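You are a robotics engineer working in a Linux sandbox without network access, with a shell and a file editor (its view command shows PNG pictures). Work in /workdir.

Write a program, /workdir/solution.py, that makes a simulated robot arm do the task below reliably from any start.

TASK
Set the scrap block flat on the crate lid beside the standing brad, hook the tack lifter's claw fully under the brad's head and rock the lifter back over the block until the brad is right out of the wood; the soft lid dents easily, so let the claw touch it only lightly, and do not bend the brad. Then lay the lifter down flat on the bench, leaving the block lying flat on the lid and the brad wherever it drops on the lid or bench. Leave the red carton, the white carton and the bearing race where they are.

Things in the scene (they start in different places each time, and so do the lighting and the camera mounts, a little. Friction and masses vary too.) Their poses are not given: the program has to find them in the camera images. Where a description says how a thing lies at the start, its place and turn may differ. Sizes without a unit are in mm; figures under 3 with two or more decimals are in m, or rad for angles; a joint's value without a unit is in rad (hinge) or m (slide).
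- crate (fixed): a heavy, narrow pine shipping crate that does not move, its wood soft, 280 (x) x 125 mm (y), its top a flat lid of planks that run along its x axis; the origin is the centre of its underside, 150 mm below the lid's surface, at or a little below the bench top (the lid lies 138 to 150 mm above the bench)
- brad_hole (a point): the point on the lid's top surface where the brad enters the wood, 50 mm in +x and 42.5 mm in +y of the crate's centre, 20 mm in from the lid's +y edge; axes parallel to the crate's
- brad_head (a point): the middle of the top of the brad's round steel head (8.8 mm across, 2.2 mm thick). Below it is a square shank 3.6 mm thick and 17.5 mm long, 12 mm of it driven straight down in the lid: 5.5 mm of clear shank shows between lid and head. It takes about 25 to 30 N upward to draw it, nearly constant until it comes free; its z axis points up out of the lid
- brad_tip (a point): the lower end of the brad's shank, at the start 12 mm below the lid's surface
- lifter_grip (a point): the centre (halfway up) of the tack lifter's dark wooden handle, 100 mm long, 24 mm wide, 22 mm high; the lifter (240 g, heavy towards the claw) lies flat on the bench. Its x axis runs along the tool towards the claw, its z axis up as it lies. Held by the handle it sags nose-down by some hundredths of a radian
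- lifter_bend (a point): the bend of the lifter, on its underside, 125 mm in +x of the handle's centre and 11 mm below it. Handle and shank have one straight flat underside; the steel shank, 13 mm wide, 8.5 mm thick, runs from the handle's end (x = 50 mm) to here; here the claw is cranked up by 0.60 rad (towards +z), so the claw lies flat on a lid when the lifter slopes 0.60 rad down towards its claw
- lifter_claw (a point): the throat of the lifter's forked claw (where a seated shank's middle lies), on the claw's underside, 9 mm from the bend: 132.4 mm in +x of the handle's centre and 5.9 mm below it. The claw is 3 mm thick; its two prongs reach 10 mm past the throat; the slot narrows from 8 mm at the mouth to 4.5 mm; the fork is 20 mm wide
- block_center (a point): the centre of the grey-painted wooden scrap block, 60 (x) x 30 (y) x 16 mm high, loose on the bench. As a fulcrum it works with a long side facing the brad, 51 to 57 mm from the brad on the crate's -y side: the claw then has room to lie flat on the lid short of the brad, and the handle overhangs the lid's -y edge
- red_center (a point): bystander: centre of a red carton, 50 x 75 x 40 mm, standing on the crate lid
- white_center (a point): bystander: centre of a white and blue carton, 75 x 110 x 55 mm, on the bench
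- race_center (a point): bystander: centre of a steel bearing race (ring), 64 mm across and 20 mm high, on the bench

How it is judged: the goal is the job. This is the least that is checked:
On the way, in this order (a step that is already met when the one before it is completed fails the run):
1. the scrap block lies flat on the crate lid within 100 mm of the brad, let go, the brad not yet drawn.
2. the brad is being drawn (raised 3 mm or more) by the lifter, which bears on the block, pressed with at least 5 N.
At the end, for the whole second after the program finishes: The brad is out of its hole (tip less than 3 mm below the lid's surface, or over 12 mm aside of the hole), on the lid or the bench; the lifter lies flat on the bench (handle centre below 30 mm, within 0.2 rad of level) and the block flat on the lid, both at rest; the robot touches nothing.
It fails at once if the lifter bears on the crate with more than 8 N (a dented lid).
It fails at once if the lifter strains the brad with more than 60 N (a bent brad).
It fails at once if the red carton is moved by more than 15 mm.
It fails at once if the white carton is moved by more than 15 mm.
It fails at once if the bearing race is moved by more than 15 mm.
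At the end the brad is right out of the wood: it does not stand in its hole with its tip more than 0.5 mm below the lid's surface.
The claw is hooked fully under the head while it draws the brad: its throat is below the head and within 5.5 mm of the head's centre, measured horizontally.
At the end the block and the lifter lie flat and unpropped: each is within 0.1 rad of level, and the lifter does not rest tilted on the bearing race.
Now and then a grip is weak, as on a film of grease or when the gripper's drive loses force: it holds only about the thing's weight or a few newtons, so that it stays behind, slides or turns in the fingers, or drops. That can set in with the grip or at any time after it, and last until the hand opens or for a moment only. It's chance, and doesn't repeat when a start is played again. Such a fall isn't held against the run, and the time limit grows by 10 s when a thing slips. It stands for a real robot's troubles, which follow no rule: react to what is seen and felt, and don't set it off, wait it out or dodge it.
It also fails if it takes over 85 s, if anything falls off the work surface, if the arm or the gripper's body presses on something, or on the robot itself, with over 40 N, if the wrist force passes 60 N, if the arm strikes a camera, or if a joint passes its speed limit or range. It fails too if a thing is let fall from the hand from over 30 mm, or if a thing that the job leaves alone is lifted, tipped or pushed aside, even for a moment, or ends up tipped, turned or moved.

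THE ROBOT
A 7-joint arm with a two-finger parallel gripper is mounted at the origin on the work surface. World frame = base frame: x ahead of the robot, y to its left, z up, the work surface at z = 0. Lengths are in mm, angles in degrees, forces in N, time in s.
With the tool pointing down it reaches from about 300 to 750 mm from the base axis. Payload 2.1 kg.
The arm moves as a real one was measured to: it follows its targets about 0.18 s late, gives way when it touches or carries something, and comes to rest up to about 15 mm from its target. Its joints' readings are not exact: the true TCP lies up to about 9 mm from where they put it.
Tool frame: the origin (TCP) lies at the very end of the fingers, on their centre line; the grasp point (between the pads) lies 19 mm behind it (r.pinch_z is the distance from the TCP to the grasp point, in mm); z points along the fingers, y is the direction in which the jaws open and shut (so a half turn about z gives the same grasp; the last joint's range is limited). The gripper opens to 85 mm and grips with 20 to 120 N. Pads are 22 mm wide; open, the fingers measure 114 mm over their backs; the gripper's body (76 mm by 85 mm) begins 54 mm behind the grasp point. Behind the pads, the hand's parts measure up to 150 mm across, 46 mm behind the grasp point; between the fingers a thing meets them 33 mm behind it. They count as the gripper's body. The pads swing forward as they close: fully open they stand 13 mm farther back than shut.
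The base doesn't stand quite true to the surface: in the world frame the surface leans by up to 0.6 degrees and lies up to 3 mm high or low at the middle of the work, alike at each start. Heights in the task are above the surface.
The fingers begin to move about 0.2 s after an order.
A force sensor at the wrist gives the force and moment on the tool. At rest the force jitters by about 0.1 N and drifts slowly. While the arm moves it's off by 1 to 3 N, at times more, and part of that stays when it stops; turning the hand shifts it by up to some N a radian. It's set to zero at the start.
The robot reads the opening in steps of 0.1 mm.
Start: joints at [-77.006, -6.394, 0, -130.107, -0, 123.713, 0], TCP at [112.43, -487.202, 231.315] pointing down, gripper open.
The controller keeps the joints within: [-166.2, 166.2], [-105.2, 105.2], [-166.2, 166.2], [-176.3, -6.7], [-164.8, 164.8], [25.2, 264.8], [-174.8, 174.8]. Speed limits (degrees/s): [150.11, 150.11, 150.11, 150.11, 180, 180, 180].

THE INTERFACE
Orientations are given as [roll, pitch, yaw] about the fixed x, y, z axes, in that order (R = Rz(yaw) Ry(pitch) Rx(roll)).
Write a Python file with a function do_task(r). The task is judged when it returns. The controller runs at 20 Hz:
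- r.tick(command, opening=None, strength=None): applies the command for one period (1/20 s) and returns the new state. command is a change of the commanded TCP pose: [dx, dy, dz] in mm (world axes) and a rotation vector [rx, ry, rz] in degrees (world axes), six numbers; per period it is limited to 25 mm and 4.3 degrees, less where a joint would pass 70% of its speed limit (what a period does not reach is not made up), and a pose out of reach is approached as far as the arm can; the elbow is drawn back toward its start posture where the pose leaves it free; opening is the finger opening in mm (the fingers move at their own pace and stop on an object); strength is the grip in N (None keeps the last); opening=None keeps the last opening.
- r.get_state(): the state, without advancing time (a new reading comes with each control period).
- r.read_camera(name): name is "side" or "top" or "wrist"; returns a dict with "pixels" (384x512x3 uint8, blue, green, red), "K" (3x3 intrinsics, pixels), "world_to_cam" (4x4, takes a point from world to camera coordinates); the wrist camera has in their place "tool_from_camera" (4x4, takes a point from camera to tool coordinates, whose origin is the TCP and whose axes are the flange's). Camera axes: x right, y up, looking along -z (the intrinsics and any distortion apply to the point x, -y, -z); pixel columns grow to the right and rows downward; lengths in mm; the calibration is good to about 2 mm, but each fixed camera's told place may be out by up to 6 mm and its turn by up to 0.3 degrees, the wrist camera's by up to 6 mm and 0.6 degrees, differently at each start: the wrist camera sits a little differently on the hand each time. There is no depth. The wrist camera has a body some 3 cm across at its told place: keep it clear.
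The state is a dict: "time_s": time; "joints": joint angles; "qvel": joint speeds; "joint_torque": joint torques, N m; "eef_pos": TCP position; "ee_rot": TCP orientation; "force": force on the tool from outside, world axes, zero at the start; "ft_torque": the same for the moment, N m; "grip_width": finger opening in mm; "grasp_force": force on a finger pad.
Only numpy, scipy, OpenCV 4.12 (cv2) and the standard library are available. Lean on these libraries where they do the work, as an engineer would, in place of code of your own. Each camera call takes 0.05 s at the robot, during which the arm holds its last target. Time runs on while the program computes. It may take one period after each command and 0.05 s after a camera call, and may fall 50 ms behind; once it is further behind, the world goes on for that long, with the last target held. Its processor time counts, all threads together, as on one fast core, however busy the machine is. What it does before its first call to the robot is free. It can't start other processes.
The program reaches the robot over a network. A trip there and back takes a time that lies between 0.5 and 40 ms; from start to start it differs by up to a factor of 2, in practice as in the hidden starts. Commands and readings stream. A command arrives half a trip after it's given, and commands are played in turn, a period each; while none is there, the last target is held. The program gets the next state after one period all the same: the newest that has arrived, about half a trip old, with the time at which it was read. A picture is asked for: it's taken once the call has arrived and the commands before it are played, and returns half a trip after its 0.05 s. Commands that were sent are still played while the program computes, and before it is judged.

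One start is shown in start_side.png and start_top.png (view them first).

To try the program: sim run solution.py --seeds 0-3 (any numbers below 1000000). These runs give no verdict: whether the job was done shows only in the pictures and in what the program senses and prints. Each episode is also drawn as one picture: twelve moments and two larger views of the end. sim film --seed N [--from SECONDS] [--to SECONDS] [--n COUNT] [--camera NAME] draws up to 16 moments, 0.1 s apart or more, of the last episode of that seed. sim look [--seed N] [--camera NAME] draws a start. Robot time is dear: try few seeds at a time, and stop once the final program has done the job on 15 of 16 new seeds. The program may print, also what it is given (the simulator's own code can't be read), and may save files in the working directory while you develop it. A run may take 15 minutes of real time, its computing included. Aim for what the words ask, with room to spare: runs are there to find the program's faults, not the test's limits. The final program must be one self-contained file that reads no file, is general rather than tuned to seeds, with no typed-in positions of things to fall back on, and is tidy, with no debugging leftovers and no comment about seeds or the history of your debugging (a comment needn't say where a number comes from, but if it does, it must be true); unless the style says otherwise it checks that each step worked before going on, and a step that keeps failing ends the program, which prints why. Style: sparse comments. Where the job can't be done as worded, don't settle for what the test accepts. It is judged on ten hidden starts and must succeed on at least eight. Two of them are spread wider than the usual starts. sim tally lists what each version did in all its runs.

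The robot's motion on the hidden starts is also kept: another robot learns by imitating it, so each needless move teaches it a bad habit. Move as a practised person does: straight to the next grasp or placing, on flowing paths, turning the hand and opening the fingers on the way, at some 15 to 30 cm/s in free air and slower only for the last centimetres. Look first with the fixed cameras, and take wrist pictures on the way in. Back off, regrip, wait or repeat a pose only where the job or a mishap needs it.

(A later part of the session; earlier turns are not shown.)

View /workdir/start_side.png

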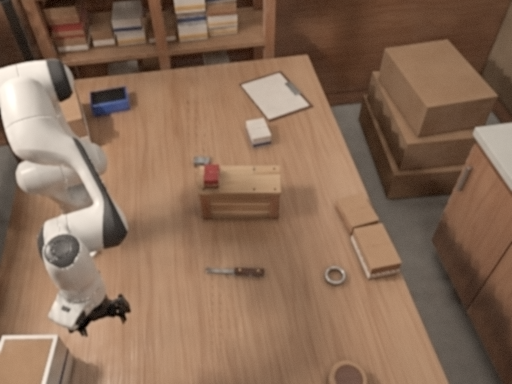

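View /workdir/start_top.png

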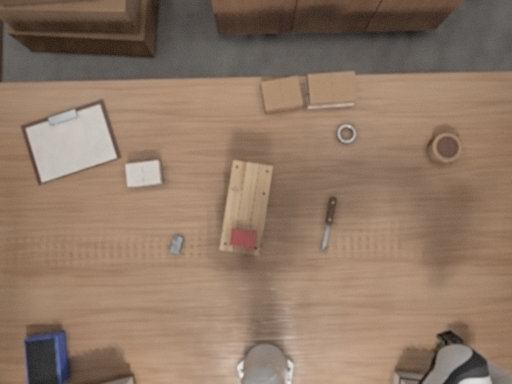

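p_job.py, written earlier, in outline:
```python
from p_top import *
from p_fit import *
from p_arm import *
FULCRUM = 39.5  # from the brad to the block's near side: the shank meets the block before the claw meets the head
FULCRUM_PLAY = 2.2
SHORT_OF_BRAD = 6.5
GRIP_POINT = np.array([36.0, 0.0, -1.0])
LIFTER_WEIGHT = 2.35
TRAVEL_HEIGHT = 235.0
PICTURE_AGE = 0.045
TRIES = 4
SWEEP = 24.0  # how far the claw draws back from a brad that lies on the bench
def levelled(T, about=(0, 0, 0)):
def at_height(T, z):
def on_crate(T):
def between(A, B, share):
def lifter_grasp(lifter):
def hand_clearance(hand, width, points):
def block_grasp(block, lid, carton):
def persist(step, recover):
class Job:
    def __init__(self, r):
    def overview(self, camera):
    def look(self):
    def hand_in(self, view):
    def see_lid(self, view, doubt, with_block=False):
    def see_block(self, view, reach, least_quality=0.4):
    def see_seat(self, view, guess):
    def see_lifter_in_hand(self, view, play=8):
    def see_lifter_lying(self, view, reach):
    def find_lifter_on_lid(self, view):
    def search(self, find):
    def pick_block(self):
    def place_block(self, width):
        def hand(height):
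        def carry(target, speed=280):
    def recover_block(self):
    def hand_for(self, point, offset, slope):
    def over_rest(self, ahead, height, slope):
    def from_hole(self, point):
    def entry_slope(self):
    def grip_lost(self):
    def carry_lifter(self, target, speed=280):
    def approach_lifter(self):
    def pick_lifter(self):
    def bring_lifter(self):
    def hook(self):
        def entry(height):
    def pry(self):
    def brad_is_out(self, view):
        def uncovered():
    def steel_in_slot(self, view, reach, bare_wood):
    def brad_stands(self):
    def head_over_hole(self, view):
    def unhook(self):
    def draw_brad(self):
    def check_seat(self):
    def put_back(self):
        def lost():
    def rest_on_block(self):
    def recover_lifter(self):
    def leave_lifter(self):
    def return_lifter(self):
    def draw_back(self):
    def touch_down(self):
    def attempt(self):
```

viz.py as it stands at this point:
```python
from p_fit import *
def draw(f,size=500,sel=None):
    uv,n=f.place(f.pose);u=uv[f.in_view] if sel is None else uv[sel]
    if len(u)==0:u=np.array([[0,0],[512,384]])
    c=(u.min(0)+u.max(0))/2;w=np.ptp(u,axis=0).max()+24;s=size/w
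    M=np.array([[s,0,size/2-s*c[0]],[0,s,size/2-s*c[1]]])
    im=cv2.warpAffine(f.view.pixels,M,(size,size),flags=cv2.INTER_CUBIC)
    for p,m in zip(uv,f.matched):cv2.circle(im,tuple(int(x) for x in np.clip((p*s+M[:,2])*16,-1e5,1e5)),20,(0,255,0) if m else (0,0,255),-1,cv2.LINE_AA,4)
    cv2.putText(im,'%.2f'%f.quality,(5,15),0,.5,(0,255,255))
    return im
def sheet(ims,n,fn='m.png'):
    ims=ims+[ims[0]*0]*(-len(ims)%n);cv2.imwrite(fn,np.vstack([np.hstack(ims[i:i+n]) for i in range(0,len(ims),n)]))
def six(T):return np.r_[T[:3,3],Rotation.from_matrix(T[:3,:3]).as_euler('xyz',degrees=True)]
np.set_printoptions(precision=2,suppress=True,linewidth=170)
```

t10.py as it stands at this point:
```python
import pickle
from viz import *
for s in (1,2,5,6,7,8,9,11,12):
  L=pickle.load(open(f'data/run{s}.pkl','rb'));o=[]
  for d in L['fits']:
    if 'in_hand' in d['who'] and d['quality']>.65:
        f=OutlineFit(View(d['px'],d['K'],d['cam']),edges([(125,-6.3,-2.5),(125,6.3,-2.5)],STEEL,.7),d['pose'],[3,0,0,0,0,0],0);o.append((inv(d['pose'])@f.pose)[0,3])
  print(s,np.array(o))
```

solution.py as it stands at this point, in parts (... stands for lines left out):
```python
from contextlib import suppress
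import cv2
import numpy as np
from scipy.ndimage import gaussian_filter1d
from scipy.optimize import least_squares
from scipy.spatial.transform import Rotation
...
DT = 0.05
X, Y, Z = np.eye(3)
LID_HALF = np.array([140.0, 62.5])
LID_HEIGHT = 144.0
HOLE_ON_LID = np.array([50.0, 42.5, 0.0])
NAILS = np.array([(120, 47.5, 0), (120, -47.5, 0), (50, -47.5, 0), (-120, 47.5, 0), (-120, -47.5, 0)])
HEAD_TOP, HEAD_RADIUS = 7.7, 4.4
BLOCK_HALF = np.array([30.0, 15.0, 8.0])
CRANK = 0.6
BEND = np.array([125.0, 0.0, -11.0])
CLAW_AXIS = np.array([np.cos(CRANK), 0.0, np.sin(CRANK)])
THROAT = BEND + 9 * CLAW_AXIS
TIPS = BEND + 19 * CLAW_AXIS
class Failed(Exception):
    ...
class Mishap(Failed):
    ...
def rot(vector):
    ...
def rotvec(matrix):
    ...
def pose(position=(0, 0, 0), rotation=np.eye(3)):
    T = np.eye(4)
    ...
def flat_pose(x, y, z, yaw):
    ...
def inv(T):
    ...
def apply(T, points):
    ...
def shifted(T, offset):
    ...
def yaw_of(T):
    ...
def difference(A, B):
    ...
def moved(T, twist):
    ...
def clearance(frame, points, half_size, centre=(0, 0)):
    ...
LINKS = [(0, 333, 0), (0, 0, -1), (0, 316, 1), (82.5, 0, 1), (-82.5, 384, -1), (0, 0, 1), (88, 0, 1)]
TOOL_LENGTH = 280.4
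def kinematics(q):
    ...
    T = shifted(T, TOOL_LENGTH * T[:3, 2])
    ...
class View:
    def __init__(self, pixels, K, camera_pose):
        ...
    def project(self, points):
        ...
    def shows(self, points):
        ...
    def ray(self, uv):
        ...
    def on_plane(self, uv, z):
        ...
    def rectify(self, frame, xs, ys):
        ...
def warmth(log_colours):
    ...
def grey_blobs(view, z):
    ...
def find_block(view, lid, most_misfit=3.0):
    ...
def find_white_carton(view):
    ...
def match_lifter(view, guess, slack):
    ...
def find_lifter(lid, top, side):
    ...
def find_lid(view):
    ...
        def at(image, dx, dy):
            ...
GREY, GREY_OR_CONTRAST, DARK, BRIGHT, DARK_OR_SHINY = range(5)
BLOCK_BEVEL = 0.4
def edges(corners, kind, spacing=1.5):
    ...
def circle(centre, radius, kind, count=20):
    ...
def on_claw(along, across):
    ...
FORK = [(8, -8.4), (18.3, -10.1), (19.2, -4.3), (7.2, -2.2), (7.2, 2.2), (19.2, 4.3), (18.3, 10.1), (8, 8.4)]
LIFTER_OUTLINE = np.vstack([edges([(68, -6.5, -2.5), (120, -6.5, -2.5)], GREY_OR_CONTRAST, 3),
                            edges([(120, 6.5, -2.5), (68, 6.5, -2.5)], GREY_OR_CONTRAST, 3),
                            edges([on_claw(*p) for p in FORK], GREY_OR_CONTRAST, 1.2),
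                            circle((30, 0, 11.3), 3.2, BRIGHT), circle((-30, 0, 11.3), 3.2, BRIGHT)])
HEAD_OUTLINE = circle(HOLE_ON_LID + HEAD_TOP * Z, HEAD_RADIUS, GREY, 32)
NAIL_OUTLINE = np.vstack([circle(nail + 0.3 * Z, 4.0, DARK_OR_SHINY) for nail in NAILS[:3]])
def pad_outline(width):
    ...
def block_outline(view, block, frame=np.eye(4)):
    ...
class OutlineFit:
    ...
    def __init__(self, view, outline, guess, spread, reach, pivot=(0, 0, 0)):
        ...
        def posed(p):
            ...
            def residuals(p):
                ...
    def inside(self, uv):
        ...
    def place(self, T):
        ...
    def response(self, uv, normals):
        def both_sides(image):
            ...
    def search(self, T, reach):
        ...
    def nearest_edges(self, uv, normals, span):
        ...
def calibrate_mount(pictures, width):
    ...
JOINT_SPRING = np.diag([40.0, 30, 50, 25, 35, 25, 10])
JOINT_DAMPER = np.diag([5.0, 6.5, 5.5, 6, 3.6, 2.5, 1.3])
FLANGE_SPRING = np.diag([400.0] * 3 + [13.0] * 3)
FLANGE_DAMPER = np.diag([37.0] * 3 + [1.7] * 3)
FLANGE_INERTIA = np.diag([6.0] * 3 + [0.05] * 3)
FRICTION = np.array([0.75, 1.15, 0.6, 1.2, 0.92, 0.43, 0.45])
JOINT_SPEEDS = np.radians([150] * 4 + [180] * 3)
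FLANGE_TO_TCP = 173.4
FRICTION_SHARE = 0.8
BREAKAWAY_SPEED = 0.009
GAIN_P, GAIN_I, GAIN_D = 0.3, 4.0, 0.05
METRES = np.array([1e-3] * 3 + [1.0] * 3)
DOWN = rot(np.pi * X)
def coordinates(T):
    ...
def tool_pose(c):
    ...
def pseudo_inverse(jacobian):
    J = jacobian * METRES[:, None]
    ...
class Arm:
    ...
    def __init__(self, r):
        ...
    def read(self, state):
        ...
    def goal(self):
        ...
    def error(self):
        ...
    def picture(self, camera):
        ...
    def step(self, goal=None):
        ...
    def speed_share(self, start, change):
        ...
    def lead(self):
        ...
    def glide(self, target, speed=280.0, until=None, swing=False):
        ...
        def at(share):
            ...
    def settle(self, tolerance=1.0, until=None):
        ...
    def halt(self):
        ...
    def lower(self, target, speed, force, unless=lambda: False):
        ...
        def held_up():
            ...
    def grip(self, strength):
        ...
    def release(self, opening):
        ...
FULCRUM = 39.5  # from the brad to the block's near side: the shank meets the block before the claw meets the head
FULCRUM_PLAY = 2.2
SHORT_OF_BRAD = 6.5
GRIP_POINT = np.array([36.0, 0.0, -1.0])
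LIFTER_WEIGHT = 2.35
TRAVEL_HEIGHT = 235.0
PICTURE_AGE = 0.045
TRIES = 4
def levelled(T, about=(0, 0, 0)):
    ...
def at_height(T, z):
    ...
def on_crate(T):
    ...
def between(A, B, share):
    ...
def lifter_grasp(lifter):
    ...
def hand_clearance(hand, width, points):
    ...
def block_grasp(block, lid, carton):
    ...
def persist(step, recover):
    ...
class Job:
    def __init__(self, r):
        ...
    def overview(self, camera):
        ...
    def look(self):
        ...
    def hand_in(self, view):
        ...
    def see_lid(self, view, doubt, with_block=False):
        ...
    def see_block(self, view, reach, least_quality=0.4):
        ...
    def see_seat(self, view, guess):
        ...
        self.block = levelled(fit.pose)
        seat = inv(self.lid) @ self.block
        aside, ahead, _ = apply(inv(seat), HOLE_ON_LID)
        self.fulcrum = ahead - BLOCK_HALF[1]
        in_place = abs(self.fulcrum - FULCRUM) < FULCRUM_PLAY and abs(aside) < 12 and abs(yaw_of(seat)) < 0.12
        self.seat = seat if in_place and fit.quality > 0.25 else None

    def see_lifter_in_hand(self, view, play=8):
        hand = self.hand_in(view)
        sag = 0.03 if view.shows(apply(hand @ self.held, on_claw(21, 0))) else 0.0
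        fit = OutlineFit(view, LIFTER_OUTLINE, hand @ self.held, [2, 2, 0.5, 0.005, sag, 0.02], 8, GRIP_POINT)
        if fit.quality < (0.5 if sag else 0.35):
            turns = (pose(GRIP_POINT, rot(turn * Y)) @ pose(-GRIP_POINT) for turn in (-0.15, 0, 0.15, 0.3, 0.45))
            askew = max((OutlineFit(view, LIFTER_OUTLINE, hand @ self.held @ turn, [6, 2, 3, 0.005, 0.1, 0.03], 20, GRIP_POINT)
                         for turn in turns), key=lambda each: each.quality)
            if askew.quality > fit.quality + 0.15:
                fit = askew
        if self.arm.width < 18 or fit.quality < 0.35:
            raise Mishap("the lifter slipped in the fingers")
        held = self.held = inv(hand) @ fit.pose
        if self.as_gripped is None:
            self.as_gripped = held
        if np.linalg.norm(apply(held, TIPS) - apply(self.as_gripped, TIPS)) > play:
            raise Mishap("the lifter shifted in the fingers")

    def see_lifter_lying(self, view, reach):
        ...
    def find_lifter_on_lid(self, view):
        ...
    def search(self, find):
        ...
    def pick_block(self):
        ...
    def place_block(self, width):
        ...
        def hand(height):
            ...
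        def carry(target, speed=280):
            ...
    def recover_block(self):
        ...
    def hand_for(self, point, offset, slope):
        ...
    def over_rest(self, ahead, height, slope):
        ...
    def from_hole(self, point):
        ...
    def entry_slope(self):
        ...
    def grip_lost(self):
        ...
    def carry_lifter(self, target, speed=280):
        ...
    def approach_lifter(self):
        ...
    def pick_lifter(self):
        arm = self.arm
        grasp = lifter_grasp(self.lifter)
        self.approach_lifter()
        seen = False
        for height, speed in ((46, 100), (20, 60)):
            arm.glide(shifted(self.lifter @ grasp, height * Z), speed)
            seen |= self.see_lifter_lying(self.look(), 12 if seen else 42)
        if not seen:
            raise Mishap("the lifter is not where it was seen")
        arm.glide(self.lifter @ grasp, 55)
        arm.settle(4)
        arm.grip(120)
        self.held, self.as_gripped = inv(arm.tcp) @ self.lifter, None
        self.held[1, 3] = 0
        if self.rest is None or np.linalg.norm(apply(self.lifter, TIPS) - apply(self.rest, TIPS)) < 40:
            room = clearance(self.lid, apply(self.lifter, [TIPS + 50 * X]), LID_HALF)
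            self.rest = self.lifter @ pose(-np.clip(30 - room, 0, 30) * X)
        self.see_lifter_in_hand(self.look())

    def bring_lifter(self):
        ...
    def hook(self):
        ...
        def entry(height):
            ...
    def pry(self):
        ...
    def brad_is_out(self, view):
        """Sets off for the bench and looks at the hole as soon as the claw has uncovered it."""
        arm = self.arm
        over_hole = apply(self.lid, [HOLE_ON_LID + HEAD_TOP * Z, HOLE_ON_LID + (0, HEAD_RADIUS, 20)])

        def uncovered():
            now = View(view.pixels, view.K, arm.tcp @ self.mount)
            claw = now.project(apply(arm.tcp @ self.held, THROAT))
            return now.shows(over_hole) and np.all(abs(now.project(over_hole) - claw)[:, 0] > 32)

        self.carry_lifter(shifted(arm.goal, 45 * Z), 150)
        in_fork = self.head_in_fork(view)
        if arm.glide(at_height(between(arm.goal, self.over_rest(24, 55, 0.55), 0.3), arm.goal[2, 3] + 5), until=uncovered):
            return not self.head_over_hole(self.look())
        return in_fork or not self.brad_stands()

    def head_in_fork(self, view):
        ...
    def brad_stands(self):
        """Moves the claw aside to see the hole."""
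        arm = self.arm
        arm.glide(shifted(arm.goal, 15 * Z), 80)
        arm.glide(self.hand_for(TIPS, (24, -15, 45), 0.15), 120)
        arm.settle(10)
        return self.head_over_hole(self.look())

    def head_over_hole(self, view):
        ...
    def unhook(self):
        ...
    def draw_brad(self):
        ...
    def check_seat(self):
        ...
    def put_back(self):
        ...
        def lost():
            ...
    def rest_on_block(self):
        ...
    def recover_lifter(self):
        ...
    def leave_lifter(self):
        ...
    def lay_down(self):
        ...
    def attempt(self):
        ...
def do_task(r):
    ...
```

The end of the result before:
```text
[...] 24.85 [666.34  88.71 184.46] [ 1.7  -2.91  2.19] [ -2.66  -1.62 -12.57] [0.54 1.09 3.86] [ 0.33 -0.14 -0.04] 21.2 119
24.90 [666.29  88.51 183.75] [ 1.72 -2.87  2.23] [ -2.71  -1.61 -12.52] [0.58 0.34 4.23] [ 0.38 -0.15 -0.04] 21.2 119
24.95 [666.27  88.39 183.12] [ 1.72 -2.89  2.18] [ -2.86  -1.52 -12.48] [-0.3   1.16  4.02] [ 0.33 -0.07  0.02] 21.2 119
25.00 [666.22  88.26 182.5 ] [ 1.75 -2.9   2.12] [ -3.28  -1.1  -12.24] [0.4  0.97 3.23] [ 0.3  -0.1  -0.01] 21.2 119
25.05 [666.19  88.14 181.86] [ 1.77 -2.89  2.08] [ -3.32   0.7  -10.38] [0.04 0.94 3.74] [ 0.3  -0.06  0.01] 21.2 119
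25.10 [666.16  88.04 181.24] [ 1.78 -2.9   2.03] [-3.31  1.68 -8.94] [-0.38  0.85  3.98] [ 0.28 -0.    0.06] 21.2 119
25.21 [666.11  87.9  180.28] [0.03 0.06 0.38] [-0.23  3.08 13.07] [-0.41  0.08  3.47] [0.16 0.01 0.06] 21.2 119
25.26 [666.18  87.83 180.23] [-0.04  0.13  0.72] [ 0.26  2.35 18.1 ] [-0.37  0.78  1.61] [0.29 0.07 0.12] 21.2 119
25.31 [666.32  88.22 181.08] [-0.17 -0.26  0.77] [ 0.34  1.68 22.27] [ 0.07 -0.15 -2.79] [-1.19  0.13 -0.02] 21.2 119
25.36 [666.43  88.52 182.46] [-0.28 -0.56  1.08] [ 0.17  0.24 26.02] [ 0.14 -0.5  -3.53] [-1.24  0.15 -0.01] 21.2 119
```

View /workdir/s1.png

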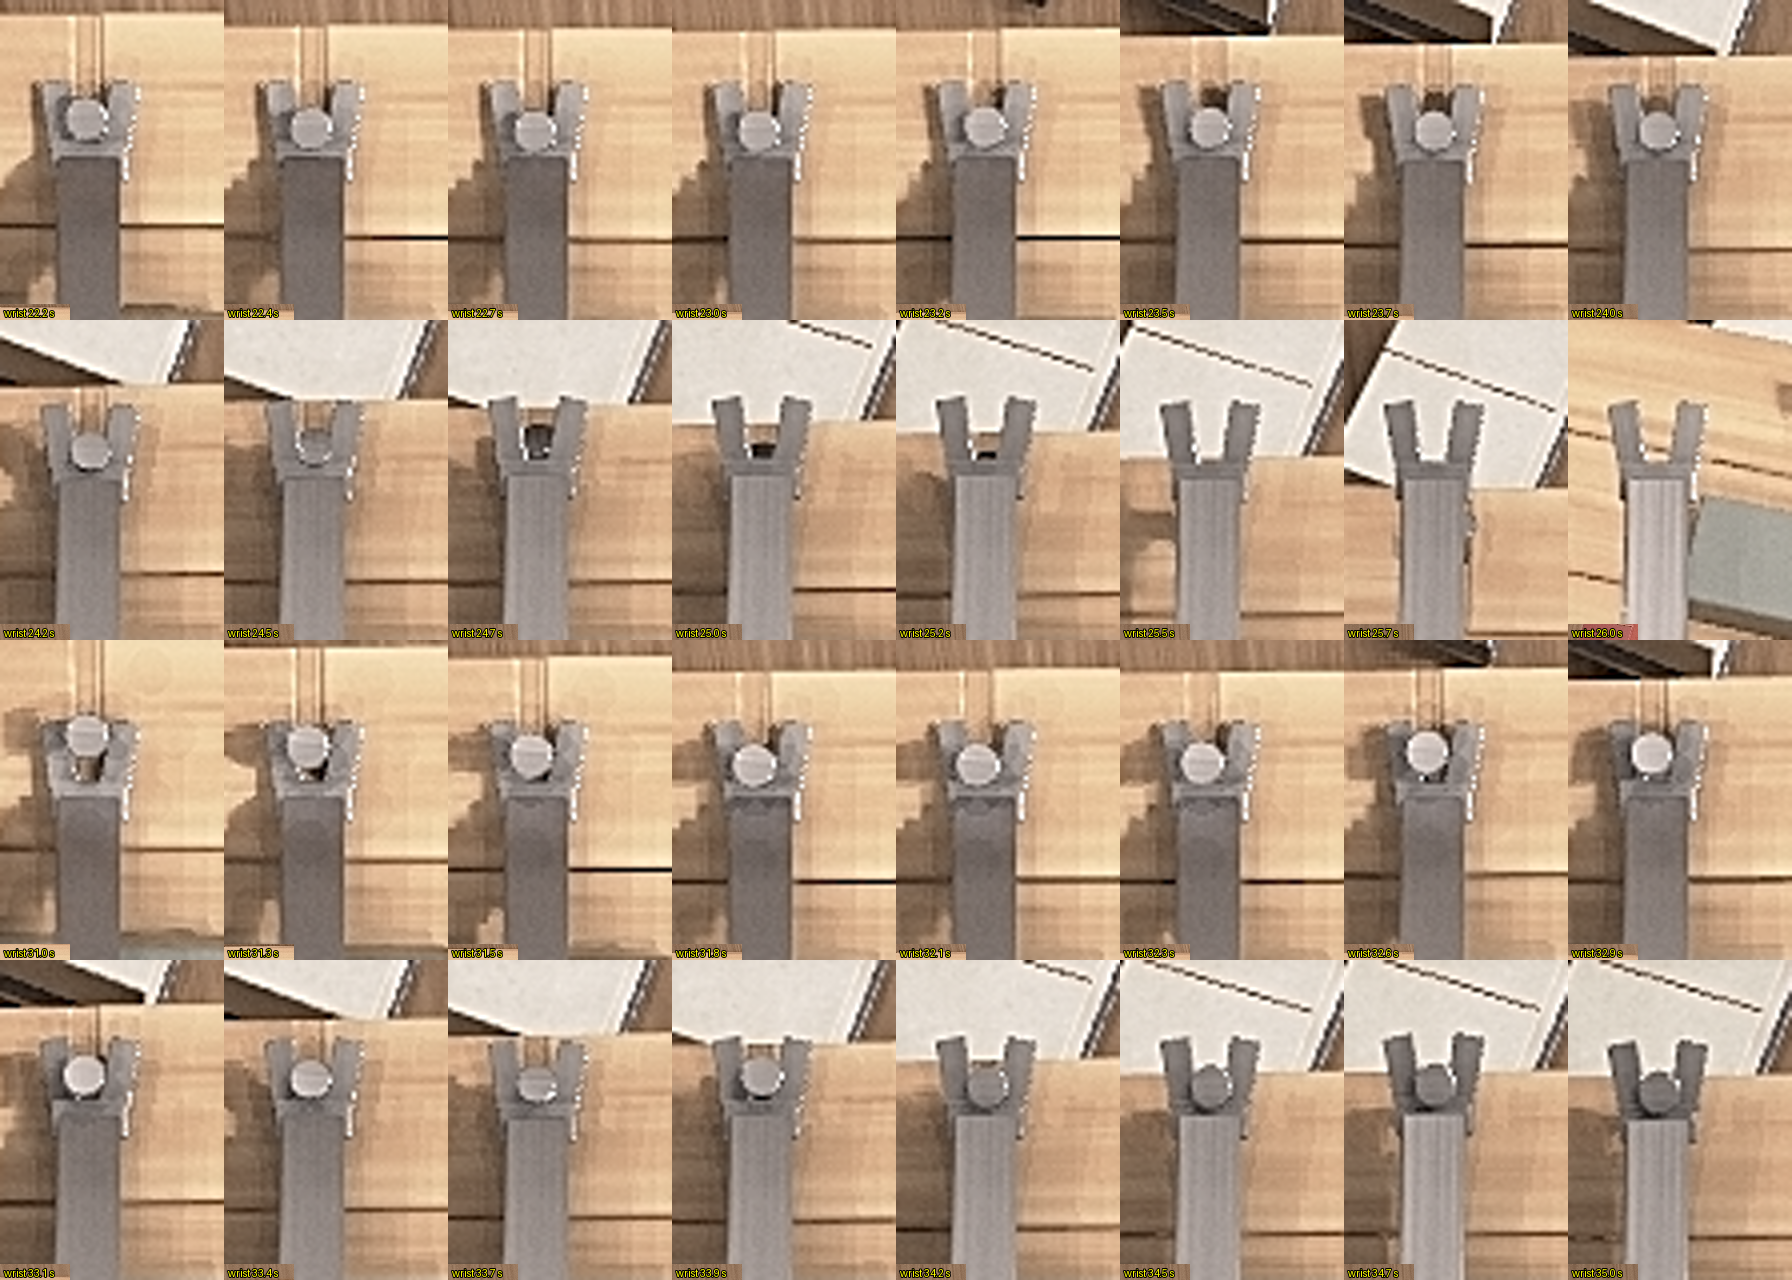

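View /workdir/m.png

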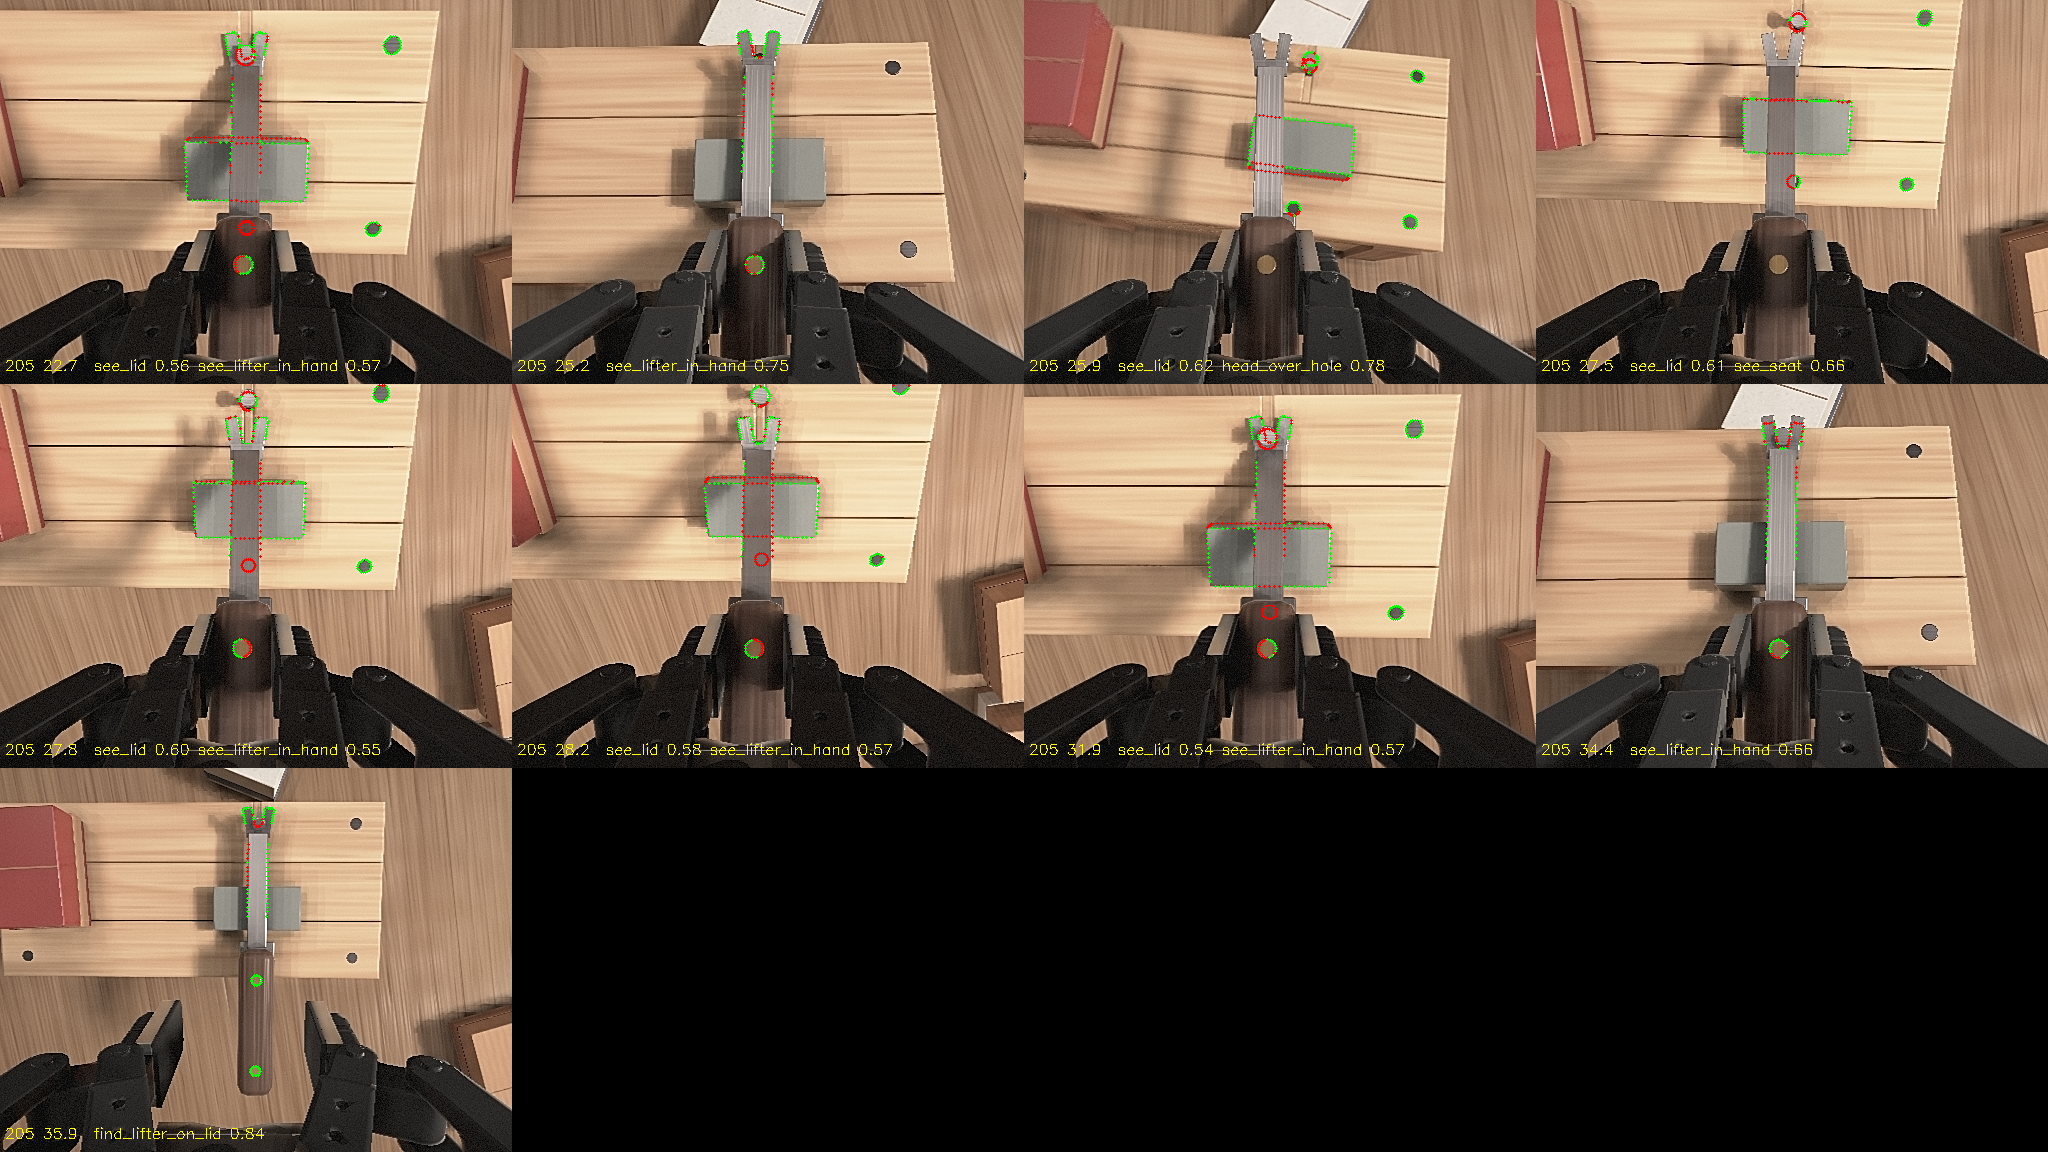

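```bash
cd /workdir && cat plot.py tr.py; cat > load.py <<'P'
import pickle,sys
from p_job import *
from viz import *
ims=[]
for s in sys.argv[1:]:
    L=pickle.load(open(f'data/run{s}.pkl','rb'))
    F=L['fits'];k=next(i for i,d in enumerate(F) if d['who']=='head_over_hole');n=F[k]['n']
    p1=L['pics'][n-1];p0=L['pics'][n-2];pf=L['pics'][n-3]
    d=[d for d in F if d['n']==n-2 and d['who']=='see_lifter_in_hand'][0];lid=[d for d in F if d['n']==n-2 and d['who']=='see_lid'][0]['pose']
    held=inv(kinematics(np.radians(p0[3]['joints']))[0])@d['pose']
    S=[x[0] for x in L['t']]
    z=[x for x in S if pf[3]['time_s']+.2<x['time_s']<pf[3]['time_s']+.6];f0=np.mean([x['force'] for x in z],0);m0=np.mean([x['ft_torque'] for x in z],0)
    im=np.full((300,480,3),255,np.uint8);R=[]
    for x in S:
        if p0[3]['time_s']<x['time_s']<p1[3]['time_s']:
            T=kinematics(np.radians(x['joints']))[0];Lf=inv(lid)@T@held
            f=(x['force']-f0)@lid[:3,:3];m=(x['ft_torque']-m0)@lid[:3,:3]*1000
            o=apply(inv(lid)@T,-173.4*Z);e=HOLE_ON_LID+(0,-39.5,16)
            me=m+np.cross(o-e,f)
            R.append((-np.arcsin(Lf[2,0]),-me[0]/39.5,*(apply(Lf,THROAT)-HOLE_ON_LID),f[1],f[0]))
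    R=np.array(R)
    for v in range(-10,41,10):cv2.line(im,(0,int(240-6*v)),(480,int(240-6*v)),(200,200,200))
    for c,col,g in ((1,(0,0,0),1),(2,(0,0,255),3),(3,(0,160,0),3),(4,(255,0,0),1),(5,(200,200,0),3)):
        cv2.polylines(im,[np.c_[(.62-R[:,0])*800,240-6*g*R[:,c]].astype(np.int32)],False,col)
    uv=View(d['px'],d['K'],d['cam']).project(apply(d['pose'],THROAT)).astype(int)
    c=cv2.getRectSubPix(p1[1]['pixels'],(60,60),(float(uv[0]),float(uv[1])))
    cv2.putText(im,s,(4,16),0,.6,(0,0,0),2);ims.append(np.hstack([im,cv2.resize(c,(300,300),interpolation=cv2.INTER_CUBIC)]))
sheet(ims,2)
P
python3 load.py 204 205 102 5 111 112 107 100 132 9
```

View /workdir/m.png

```text
import numpy as np,cv2
def plot(panels,t,fn='m2.png',W=1600,H=170):
    cols=[(0,0,220),(0,150,0),(220,0,0),(0,0,0),(200,0,200),(0,160,200),(150,150,0)]
    out=[];t=np.asarray(t)
    for name,ys,*lim in panels:
        ys=np.asarray(ys).reshape(len(t),-1);im=np.full((H,W,3),255,np.uint8)
        lo,hi=lim if lim else (np.nanmin(ys),np.nanmax(ys)+1e-6)
        fx=lambda x:(x-t[0])/(t[-1]-t[0])*(W-60)+55;fy=lambda y:H-8-(np.clip(y,lo,hi)-lo)/(hi-lo)*(H-16)
        for k in range(int(t[0])+1,int(t[-1])+1):
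            cv2.line(im,(int(fx(k)),0),(int(fx(k)),H),(225,)*3);cv2.putText(im,str(k),(int(fx(k)),H-2),0,.35,(0,0,0))
        for y in np.linspace(lo,hi,5):
            cv2.line(im,(55,int(fy(y))),(W,int(fy(y))),(215,)*3);cv2.putText(im,'%.2f'%y,(0,int(fy(y))+4),0,.38,(0,0,0))
        for i in range(ys.shape[1]):
            cv2.polylines(im,[(np.c_[fx(t),fy(np.nan_to_num(ys[:,i]))]*16).astype(np.int32)],False,cols[i],1,cv2.LINE_AA,4)
        cv2.putText(im,name,(60,18),0,.5,(0,0,0));out.append(im)
    cv2.imwrite(fn,np.vstack(out))
import sys,pickle
from viz import *
L=pickle.load(open(f'data/run{sys.argv[1]}.pkl','rb'))
for a,b in zip(sys.argv[2::2],sys.argv[3::2]):
  for s,c,p,*_ in L['t']:
    if float(a)<s['time_s']<float(b):print('%.2f'%s['time_s'],s['eef_pos'],p[:3,3]-s['eef_pos'],c[:3,3]-s['eef_pos'],s['force'],s['ft_torque'],round(s['grip_width'],1),round(s['grasp_force']))
  print()
Traceback (most recent call last):
  File "/workdir/load.py", line 7, in <module>
    F=L['fits'];k=next(i for i,d in enumerate(F) if d['who']=='head_over_hole');n=F[k]['n']
                  ~~~~^^^^^^^^^^^^^^^^^^^^^^^^^^^^^^^^^^^^^^^^^^^^^^^^^^^^^^^^^
StopIteration
```

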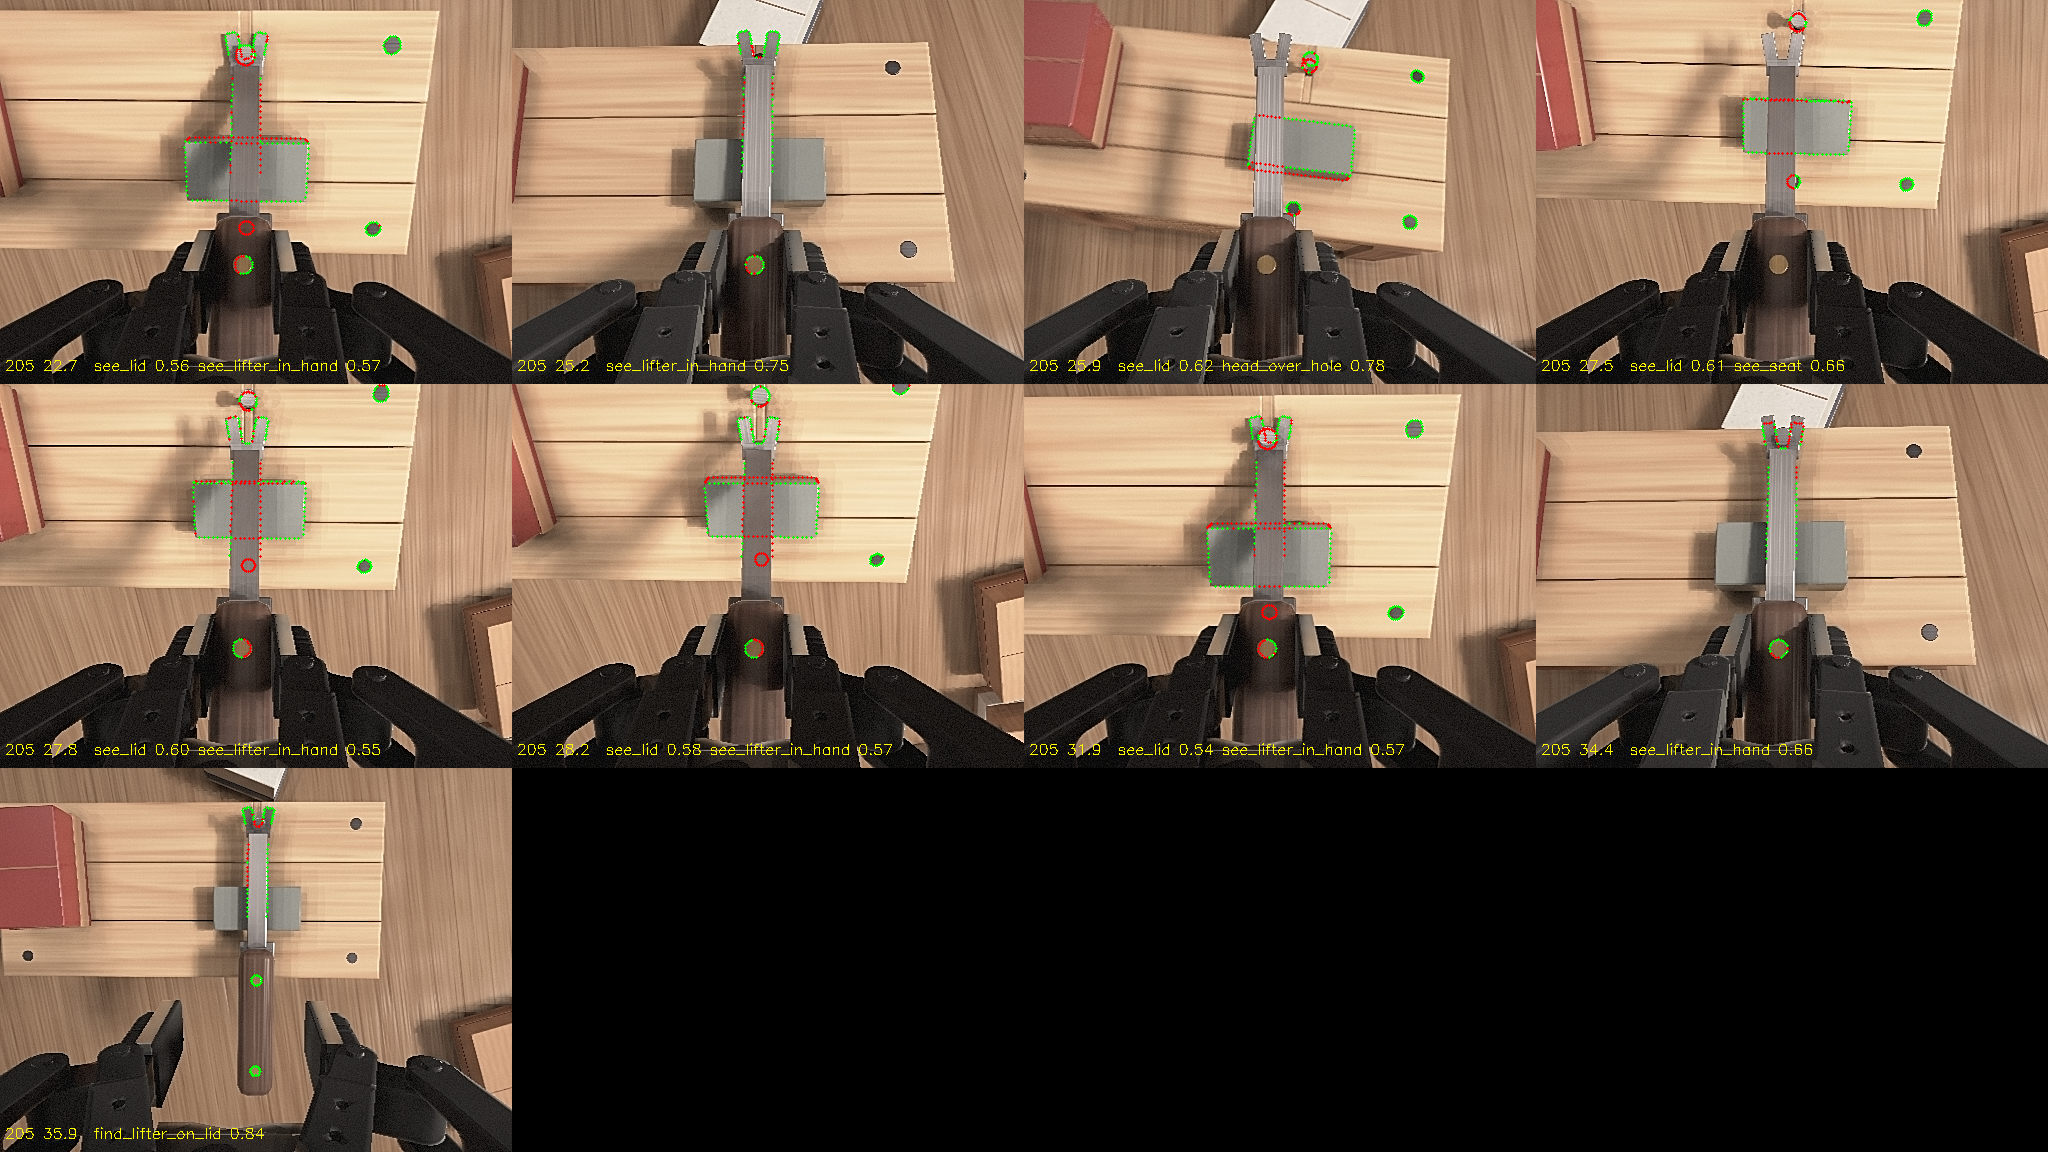

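```bash
cd /workdir && sed -i "s/k=next(i for i,d in enumerate(F) if d\['who'\]=='head_over_hole');n=F\[k\]\['n'\]/k=next((i for i,d in enumerate(F) if d['who']=='head_over_hole'),None)\n    if k is None:continue\n    n=F[k]['n']/" load.py; python3 load.py 204 205 102 5 111 112 107 100 132 9
```

View /workdir/m.png

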